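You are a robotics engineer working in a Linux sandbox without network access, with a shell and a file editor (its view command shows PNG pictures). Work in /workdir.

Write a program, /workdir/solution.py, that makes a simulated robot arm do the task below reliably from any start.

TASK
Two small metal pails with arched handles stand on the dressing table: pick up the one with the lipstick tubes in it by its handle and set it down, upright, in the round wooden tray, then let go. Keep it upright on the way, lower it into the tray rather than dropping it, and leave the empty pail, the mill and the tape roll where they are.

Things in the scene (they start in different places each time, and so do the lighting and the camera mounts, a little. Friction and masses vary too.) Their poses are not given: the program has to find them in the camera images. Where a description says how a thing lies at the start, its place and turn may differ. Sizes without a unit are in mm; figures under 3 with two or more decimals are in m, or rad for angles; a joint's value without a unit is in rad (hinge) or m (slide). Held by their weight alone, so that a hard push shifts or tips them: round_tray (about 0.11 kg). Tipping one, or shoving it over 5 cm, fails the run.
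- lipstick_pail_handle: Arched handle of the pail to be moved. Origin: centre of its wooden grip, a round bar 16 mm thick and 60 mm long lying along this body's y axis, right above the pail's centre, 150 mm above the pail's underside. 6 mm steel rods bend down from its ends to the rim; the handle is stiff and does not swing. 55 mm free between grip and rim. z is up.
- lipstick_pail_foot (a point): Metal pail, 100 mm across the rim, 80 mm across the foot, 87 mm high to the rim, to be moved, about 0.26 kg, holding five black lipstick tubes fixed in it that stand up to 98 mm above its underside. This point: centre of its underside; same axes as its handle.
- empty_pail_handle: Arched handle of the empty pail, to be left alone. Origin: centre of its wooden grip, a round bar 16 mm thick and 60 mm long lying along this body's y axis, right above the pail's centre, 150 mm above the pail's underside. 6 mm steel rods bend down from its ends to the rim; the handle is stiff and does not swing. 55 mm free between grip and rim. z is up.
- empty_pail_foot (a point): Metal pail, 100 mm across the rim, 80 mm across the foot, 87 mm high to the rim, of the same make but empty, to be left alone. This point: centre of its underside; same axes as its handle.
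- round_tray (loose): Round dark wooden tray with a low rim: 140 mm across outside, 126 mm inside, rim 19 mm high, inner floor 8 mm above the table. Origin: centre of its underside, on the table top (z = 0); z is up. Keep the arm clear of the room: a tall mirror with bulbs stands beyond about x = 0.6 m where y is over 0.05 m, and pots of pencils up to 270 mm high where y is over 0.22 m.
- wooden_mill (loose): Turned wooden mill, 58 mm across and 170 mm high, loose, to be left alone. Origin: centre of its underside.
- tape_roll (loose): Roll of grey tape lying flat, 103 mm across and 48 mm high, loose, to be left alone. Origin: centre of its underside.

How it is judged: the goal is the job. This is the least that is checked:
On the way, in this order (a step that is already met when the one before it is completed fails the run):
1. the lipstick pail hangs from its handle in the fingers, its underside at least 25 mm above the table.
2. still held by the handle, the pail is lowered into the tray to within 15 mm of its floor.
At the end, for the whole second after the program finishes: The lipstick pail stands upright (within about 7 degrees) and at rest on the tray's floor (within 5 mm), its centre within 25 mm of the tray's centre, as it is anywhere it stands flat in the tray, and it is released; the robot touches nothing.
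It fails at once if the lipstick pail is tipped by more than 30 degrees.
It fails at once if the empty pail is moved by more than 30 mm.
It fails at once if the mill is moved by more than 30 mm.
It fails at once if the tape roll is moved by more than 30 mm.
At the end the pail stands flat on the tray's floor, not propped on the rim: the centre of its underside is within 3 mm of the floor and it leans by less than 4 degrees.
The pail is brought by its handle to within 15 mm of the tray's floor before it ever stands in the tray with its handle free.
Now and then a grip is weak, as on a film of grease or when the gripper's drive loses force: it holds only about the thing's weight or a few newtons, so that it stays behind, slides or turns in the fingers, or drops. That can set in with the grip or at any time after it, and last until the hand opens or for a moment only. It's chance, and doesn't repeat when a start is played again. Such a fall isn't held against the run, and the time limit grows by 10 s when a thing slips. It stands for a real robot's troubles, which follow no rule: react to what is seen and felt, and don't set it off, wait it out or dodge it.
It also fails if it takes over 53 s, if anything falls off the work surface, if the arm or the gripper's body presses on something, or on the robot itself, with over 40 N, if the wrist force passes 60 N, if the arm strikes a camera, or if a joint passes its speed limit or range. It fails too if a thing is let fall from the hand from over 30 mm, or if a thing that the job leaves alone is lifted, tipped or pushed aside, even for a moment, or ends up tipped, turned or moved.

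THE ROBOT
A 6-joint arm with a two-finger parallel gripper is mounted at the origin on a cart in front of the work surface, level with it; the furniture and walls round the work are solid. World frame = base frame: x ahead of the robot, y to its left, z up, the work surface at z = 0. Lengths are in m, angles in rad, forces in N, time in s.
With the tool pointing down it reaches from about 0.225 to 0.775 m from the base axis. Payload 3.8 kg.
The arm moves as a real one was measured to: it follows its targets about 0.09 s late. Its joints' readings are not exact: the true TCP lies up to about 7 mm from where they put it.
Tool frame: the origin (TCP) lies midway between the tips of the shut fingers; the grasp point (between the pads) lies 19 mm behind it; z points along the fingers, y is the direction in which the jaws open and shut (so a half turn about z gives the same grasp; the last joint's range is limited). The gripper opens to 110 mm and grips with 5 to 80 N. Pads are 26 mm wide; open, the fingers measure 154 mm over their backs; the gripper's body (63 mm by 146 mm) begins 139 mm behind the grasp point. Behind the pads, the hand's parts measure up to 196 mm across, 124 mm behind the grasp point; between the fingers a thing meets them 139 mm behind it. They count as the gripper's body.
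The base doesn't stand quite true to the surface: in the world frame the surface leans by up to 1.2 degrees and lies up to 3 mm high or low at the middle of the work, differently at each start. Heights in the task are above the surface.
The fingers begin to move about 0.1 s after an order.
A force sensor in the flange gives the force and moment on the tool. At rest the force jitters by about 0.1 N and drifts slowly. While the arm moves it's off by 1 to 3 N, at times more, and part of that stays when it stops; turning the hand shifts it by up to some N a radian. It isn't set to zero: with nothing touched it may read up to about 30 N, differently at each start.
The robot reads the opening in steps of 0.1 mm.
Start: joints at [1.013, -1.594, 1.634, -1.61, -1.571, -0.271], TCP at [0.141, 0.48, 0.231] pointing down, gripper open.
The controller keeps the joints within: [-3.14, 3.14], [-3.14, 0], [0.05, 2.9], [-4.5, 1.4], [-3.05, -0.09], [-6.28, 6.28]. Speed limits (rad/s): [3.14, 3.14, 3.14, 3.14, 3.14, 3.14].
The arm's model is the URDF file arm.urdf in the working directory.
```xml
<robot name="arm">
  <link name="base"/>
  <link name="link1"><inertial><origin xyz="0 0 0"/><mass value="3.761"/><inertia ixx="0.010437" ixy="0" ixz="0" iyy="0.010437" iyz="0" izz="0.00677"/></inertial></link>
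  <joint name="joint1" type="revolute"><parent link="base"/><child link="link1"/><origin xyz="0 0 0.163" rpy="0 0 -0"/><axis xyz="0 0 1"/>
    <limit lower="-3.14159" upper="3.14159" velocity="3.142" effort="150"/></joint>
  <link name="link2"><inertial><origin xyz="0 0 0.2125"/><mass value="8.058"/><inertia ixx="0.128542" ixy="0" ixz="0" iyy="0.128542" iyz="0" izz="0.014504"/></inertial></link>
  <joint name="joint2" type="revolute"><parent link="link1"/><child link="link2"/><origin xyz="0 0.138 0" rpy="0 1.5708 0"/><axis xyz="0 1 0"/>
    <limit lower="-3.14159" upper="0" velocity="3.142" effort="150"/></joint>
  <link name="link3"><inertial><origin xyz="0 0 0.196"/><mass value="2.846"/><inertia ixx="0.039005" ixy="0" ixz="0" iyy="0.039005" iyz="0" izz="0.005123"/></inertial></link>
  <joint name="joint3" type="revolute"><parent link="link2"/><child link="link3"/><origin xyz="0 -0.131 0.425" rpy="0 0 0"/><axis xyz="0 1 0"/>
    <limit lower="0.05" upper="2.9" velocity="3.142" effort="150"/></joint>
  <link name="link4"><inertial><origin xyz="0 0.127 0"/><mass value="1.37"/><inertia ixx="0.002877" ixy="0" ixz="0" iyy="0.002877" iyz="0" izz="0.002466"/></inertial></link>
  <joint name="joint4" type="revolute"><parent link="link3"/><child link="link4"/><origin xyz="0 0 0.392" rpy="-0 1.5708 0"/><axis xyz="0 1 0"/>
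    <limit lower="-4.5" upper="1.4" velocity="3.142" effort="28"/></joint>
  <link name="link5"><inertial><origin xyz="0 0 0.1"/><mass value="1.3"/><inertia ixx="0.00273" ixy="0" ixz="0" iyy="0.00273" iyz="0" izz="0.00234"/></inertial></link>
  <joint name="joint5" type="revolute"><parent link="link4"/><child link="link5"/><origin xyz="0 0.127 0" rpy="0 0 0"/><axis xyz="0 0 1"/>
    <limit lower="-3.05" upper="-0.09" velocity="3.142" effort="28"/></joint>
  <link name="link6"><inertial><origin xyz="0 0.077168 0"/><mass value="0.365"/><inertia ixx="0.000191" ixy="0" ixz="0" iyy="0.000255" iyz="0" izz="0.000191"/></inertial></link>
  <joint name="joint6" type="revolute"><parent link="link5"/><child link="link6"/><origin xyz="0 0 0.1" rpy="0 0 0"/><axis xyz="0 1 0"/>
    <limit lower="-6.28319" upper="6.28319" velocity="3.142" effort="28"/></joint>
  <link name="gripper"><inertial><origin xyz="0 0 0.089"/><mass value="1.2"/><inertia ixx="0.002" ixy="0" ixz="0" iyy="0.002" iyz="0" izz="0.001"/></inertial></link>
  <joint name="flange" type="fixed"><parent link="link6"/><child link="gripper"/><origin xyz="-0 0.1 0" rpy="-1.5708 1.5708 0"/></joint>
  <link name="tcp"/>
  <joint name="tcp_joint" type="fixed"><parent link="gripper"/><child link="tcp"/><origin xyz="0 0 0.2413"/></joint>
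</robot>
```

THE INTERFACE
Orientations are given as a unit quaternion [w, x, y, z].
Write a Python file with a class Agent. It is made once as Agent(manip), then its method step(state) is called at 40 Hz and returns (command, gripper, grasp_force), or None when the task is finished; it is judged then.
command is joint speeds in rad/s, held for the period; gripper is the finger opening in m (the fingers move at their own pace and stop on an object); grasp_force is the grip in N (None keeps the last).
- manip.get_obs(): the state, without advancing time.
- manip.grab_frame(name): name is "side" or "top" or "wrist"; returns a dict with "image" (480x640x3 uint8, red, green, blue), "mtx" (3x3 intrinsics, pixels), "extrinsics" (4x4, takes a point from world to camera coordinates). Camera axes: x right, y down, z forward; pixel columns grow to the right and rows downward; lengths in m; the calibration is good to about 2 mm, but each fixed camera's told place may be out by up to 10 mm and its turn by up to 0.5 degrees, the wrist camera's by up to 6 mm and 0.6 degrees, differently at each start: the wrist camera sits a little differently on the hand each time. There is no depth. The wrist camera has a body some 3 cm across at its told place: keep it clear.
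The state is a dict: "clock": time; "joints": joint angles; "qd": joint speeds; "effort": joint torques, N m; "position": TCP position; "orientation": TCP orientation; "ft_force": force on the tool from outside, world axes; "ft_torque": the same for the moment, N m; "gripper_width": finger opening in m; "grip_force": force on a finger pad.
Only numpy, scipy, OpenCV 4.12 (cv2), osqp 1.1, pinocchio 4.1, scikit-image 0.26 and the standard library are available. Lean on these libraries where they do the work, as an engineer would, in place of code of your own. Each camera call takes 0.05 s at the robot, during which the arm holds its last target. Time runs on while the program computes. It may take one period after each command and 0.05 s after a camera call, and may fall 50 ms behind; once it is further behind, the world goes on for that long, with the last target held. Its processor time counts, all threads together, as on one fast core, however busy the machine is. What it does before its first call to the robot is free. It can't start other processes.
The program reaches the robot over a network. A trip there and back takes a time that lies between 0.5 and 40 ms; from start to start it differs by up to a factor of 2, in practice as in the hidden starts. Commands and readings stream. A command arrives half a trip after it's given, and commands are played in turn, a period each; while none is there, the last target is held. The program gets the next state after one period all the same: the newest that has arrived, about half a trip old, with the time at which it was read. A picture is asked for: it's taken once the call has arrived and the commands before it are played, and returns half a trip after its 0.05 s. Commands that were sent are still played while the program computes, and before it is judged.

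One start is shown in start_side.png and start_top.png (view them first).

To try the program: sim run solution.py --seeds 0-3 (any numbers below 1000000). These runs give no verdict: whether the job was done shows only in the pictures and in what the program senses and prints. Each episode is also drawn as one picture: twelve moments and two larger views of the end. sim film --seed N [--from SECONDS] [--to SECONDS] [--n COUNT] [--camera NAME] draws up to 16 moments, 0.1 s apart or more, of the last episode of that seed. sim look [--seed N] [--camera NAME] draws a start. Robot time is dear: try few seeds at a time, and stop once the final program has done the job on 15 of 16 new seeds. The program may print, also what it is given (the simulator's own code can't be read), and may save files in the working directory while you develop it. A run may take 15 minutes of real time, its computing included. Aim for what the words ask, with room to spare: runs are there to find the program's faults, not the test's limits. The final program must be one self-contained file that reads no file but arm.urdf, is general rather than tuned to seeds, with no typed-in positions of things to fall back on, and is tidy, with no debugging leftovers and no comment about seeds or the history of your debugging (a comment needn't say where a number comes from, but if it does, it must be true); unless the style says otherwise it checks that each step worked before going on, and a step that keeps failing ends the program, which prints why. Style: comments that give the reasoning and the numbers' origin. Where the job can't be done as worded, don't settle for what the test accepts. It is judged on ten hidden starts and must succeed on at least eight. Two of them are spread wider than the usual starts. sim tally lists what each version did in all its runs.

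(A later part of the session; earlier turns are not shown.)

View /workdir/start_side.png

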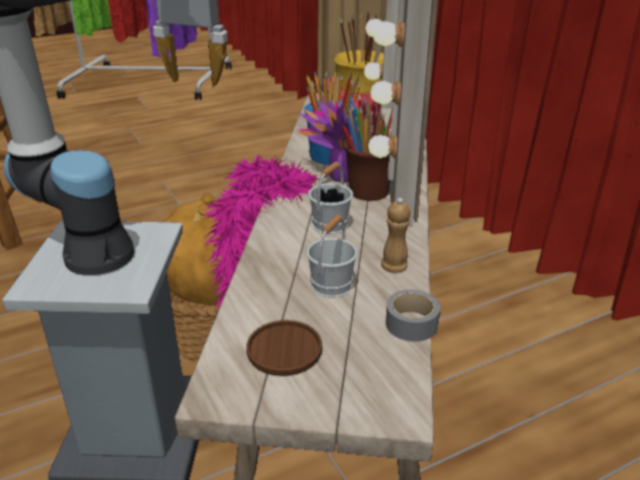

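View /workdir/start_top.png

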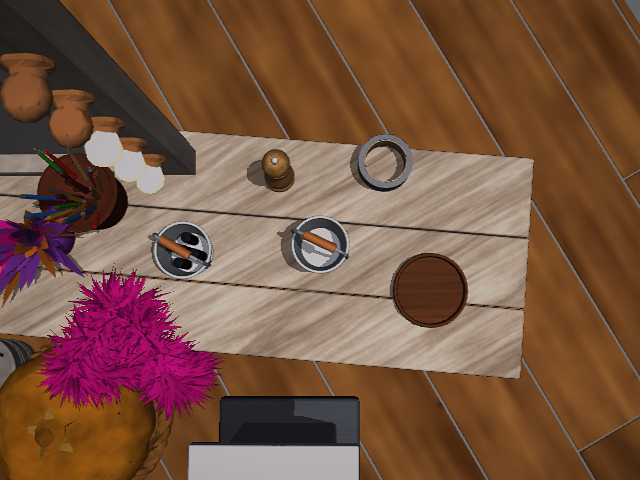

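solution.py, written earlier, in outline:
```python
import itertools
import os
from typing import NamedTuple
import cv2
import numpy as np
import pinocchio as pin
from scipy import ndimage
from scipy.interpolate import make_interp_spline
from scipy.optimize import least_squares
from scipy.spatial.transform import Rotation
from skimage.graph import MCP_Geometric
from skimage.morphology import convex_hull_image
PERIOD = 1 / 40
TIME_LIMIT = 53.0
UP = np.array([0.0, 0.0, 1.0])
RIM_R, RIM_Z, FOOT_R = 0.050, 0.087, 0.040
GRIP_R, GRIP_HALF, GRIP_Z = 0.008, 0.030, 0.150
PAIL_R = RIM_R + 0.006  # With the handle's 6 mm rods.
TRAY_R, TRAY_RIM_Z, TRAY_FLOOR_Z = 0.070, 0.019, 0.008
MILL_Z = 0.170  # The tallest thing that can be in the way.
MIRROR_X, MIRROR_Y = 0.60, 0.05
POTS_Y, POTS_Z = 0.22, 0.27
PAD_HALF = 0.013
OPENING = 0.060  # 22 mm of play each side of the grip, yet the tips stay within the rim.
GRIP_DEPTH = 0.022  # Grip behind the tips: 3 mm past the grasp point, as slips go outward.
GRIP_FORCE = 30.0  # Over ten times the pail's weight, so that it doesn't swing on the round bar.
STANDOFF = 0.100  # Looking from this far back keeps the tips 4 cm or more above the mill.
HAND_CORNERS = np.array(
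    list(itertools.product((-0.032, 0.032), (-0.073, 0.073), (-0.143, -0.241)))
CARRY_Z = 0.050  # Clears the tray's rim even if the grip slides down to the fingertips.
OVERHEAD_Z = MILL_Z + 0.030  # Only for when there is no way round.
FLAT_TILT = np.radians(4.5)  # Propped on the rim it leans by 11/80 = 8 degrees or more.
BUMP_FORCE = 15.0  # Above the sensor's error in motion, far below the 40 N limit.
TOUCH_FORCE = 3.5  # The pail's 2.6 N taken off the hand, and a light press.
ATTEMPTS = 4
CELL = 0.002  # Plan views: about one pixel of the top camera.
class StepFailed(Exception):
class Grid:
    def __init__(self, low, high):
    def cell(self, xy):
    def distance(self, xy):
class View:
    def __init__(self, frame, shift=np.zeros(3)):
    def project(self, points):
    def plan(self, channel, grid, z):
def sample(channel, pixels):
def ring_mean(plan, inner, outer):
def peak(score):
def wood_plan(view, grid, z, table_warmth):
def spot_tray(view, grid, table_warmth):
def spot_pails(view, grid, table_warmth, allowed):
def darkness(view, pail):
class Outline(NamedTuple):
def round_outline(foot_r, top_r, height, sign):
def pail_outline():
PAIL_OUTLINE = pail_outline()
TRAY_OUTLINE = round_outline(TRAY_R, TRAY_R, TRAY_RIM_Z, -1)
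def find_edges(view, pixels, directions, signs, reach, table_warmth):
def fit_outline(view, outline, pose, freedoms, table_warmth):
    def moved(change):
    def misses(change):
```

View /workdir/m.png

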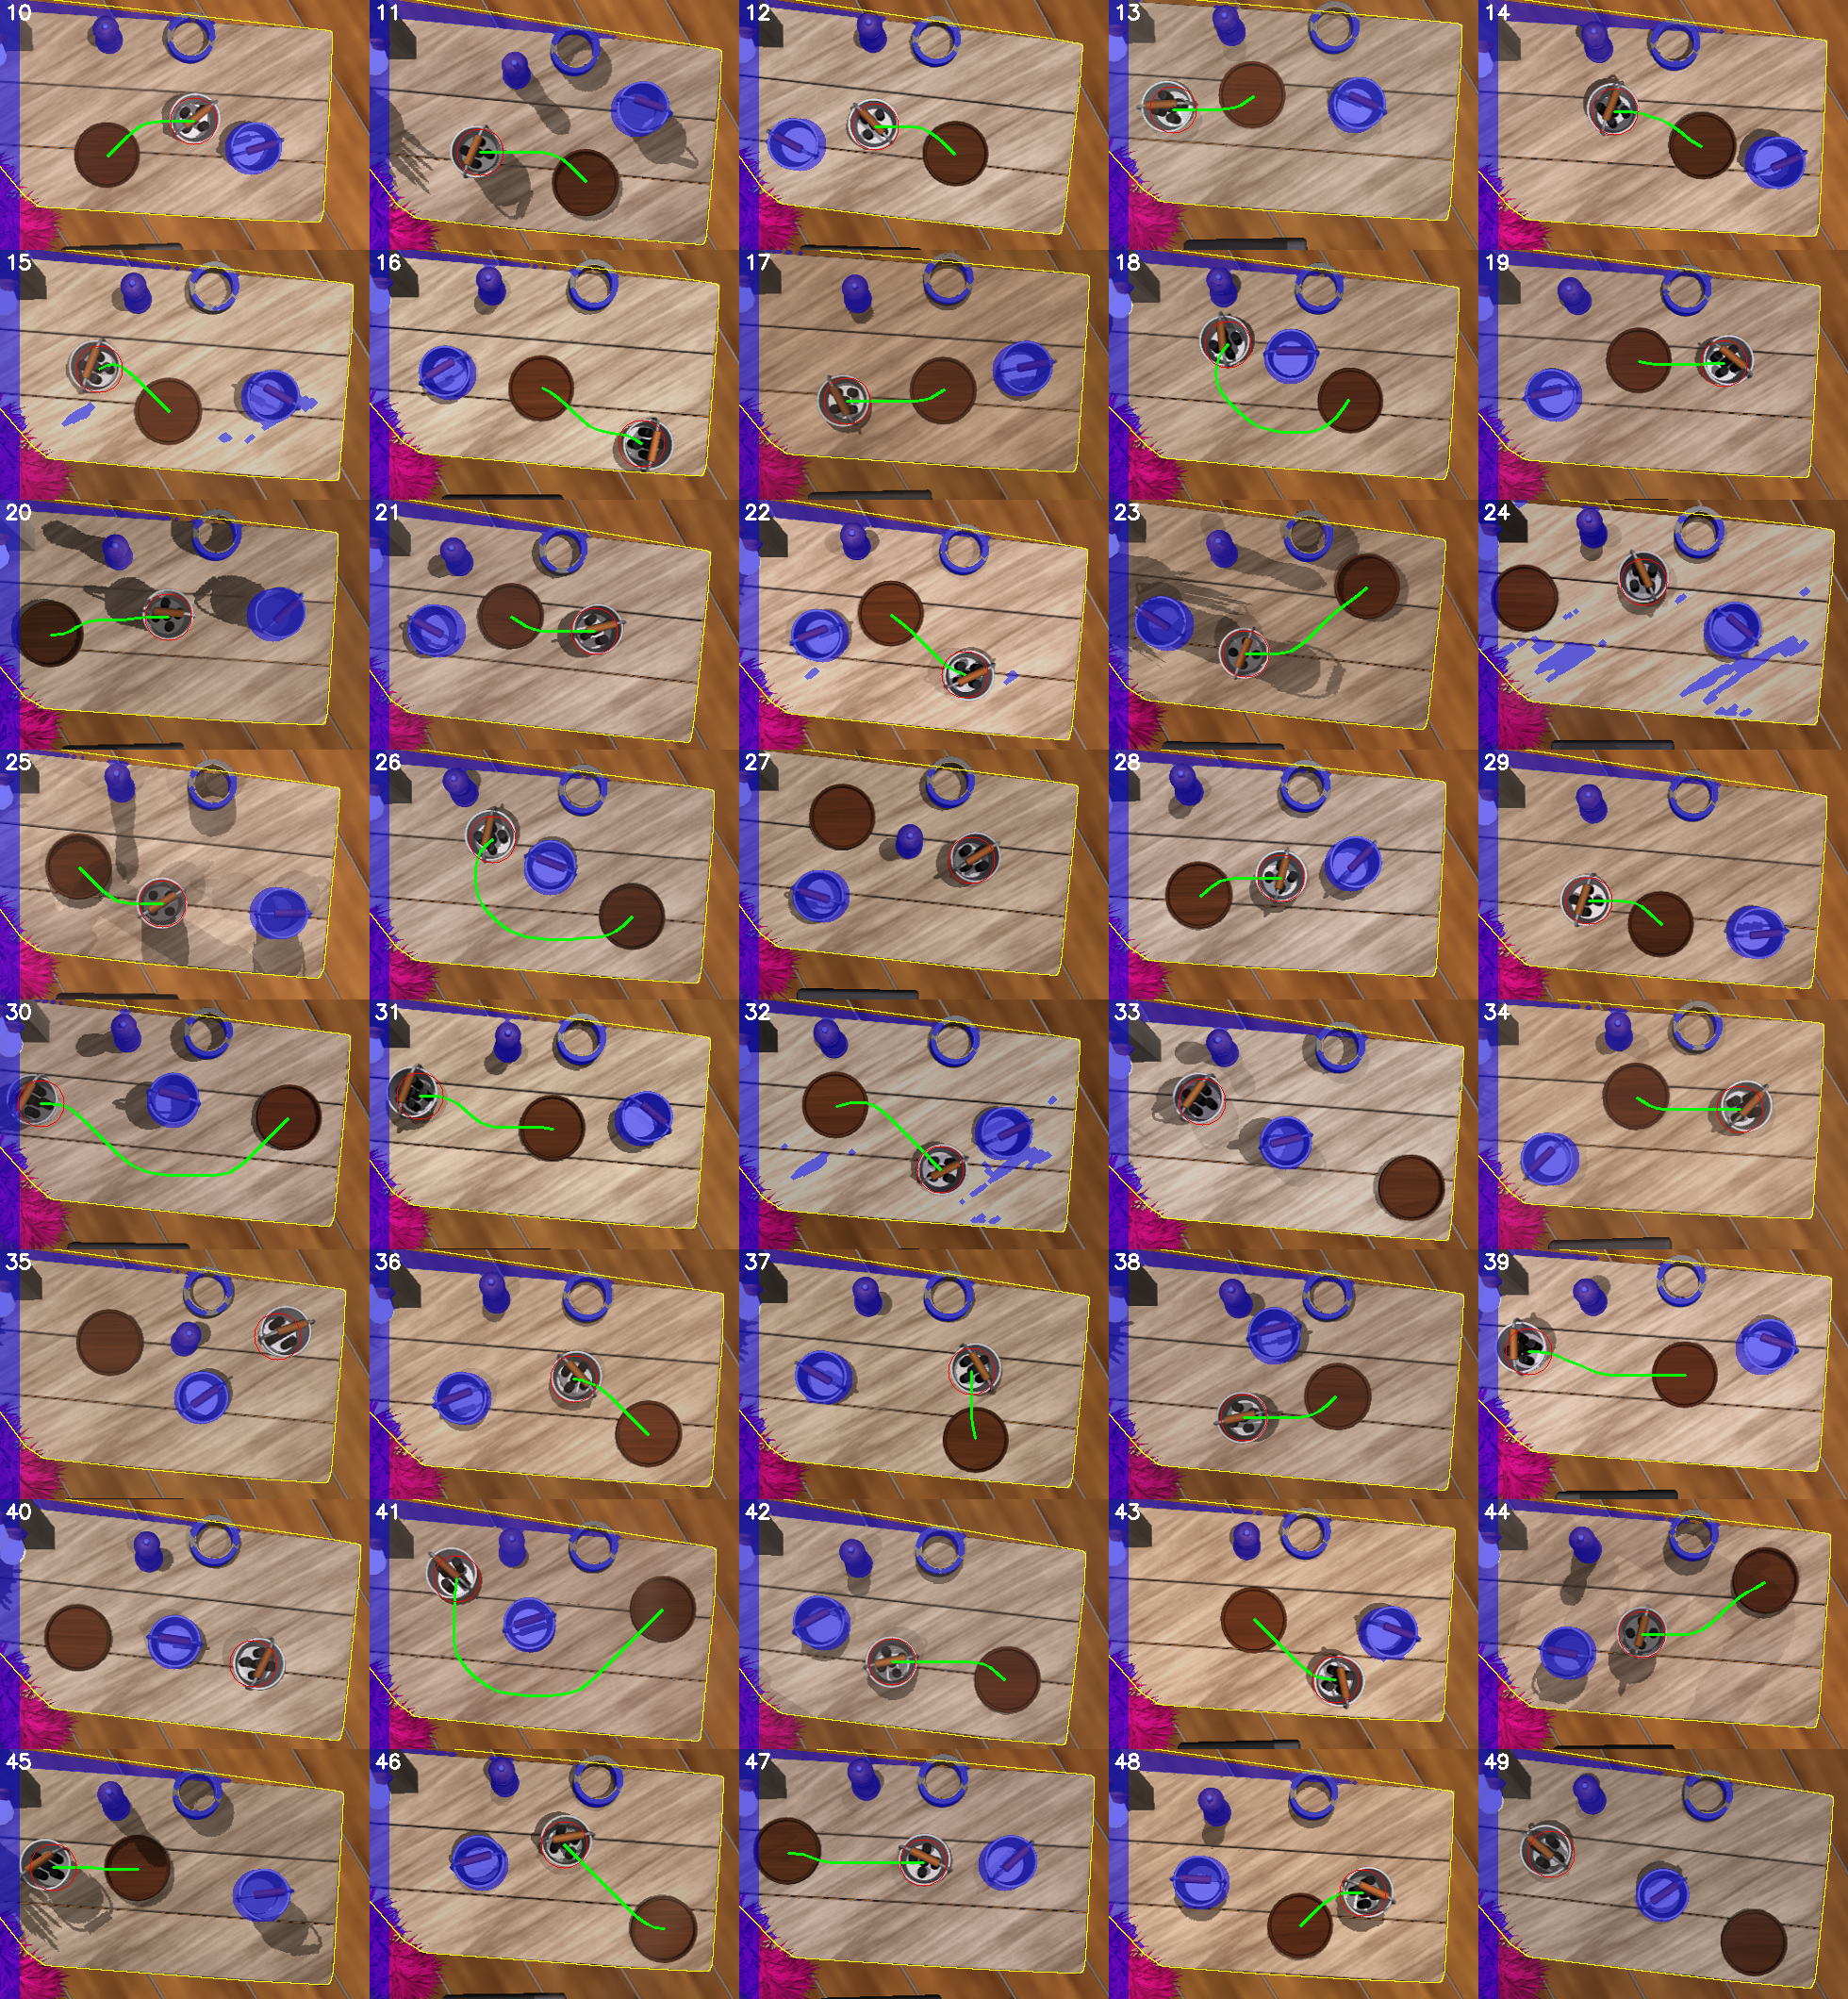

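```bash
cd /workdir; cat > t3.py <<'E'
from solution import *
import solution as S_,pickle,glob
np.set_printoptions(precision=4,suppress=True)
I=[]
for p in sorted(glob.glob('d/w_*')):
    fr,log=pickle.load(open(p,'rb'));S=Survey(fr[0][1]);A=Arm()
    for RR in(.05,.051,.052,.053):
        S_.RIM_R=RR;O=pail_outline()
        for st,f in fr[3:]:
            v=View(f);P,m=fit_outline(v,O,S.pail,6,S.table_warmth);print(RR,P.translation,np.degrees(tilt(P)),m[:72].sum(),m[72:].sum(),st['gripper_width'])
    S_.RIM_R=.052;O=pail_outline()
    st,f=fr[4];v=View(f);P,m=fit_outline(v,O,S.pail,6,S.table_warmth)
    im=cv2.resize(f['image'][150:330,230:400,::-1],None,fx=6,fy=6,interpolation=cv2.INTER_NEAREST)
    for k,q in enumerate(v.project(place(P,O.points))):
        for a in (q[-1:] if k<72 else q[::2]): cv2.circle(im,tuple(np.int32((a-(230,150)+.5)*6)),2,(0,255,0) if m[k] else (0,0,255),-1)
    I.append(im)
    S_.RIM_R=.05
cv2.imwrite('m.png',np.hstack(I))
E
python t3.py
```

View /workdir/m.png

```text
0.05 [ 0.4315 -0.0679  0.0142] [-1.288  -2.3789  0.    ] 67 21 0.070056
0.05 [ 0.4312 -0.0679  0.0125] [-1.2568 -2.2605  0.    ] 63 21 0.070056
0.051 [ 0.4315 -0.0678  0.0077] [-0.885  -1.5314  0.    ] 67 23 0.070056
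0.051 [ 0.4311 -0.0678  0.0068] [-0.87   -1.3995  0.    ] 63 23 0.070056
0.052 [ 0.4313 -0.0677  0.0013] [-0.4906 -0.6575  0.    ] 67 24 0.070056
0.052 [ 0.4309 -0.0677  0.0012] [-0.4841 -0.5187  0.    ] 62 24 0.070056
0.053 [ 0.4315 -0.0677 -0.0051] [-0.2235  0.0398  0.    ] 67 28 0.070056
0.053 [ 0.4311 -0.0677 -0.0043] [-0.2107  0.1697  0.    ] 62 28 0.070056
0.05 [ 0.4243 -0.1187  0.0095] [-2.0273  0.6285  0.    ] 64 22 0.070056
0.05 [ 0.4246 -0.119   0.008 ] [-2.2492  0.7039  0.    ] 59 21 0.070056
0.051 [ 0.4242 -0.1188  0.0031] [-1.2602  1.143   0.    ] 65 24 0.070056
0.051 [ 0.4246 -0.1189  0.0023] [-1.3858  1.1402  0.    ] 59 24 0.070056
0.052 [ 0.4242 -0.1187 -0.0033] [-0.4717  1.6249  0.    ] 65 24 0.070056
0.052 [ 0.4245 -0.1188 -0.0033] [-0.59    1.6163  0.    ] 59 24 0.070056
0.053 [ 0.4242 -0.1189 -0.0097] [0.1926 2.0314 0.    ] 65 28 0.070056
0.053 [ 0.4245 -0.1189 -0.0089] [0.1602 2.0671 0.    ] 59 28 0.070056
```

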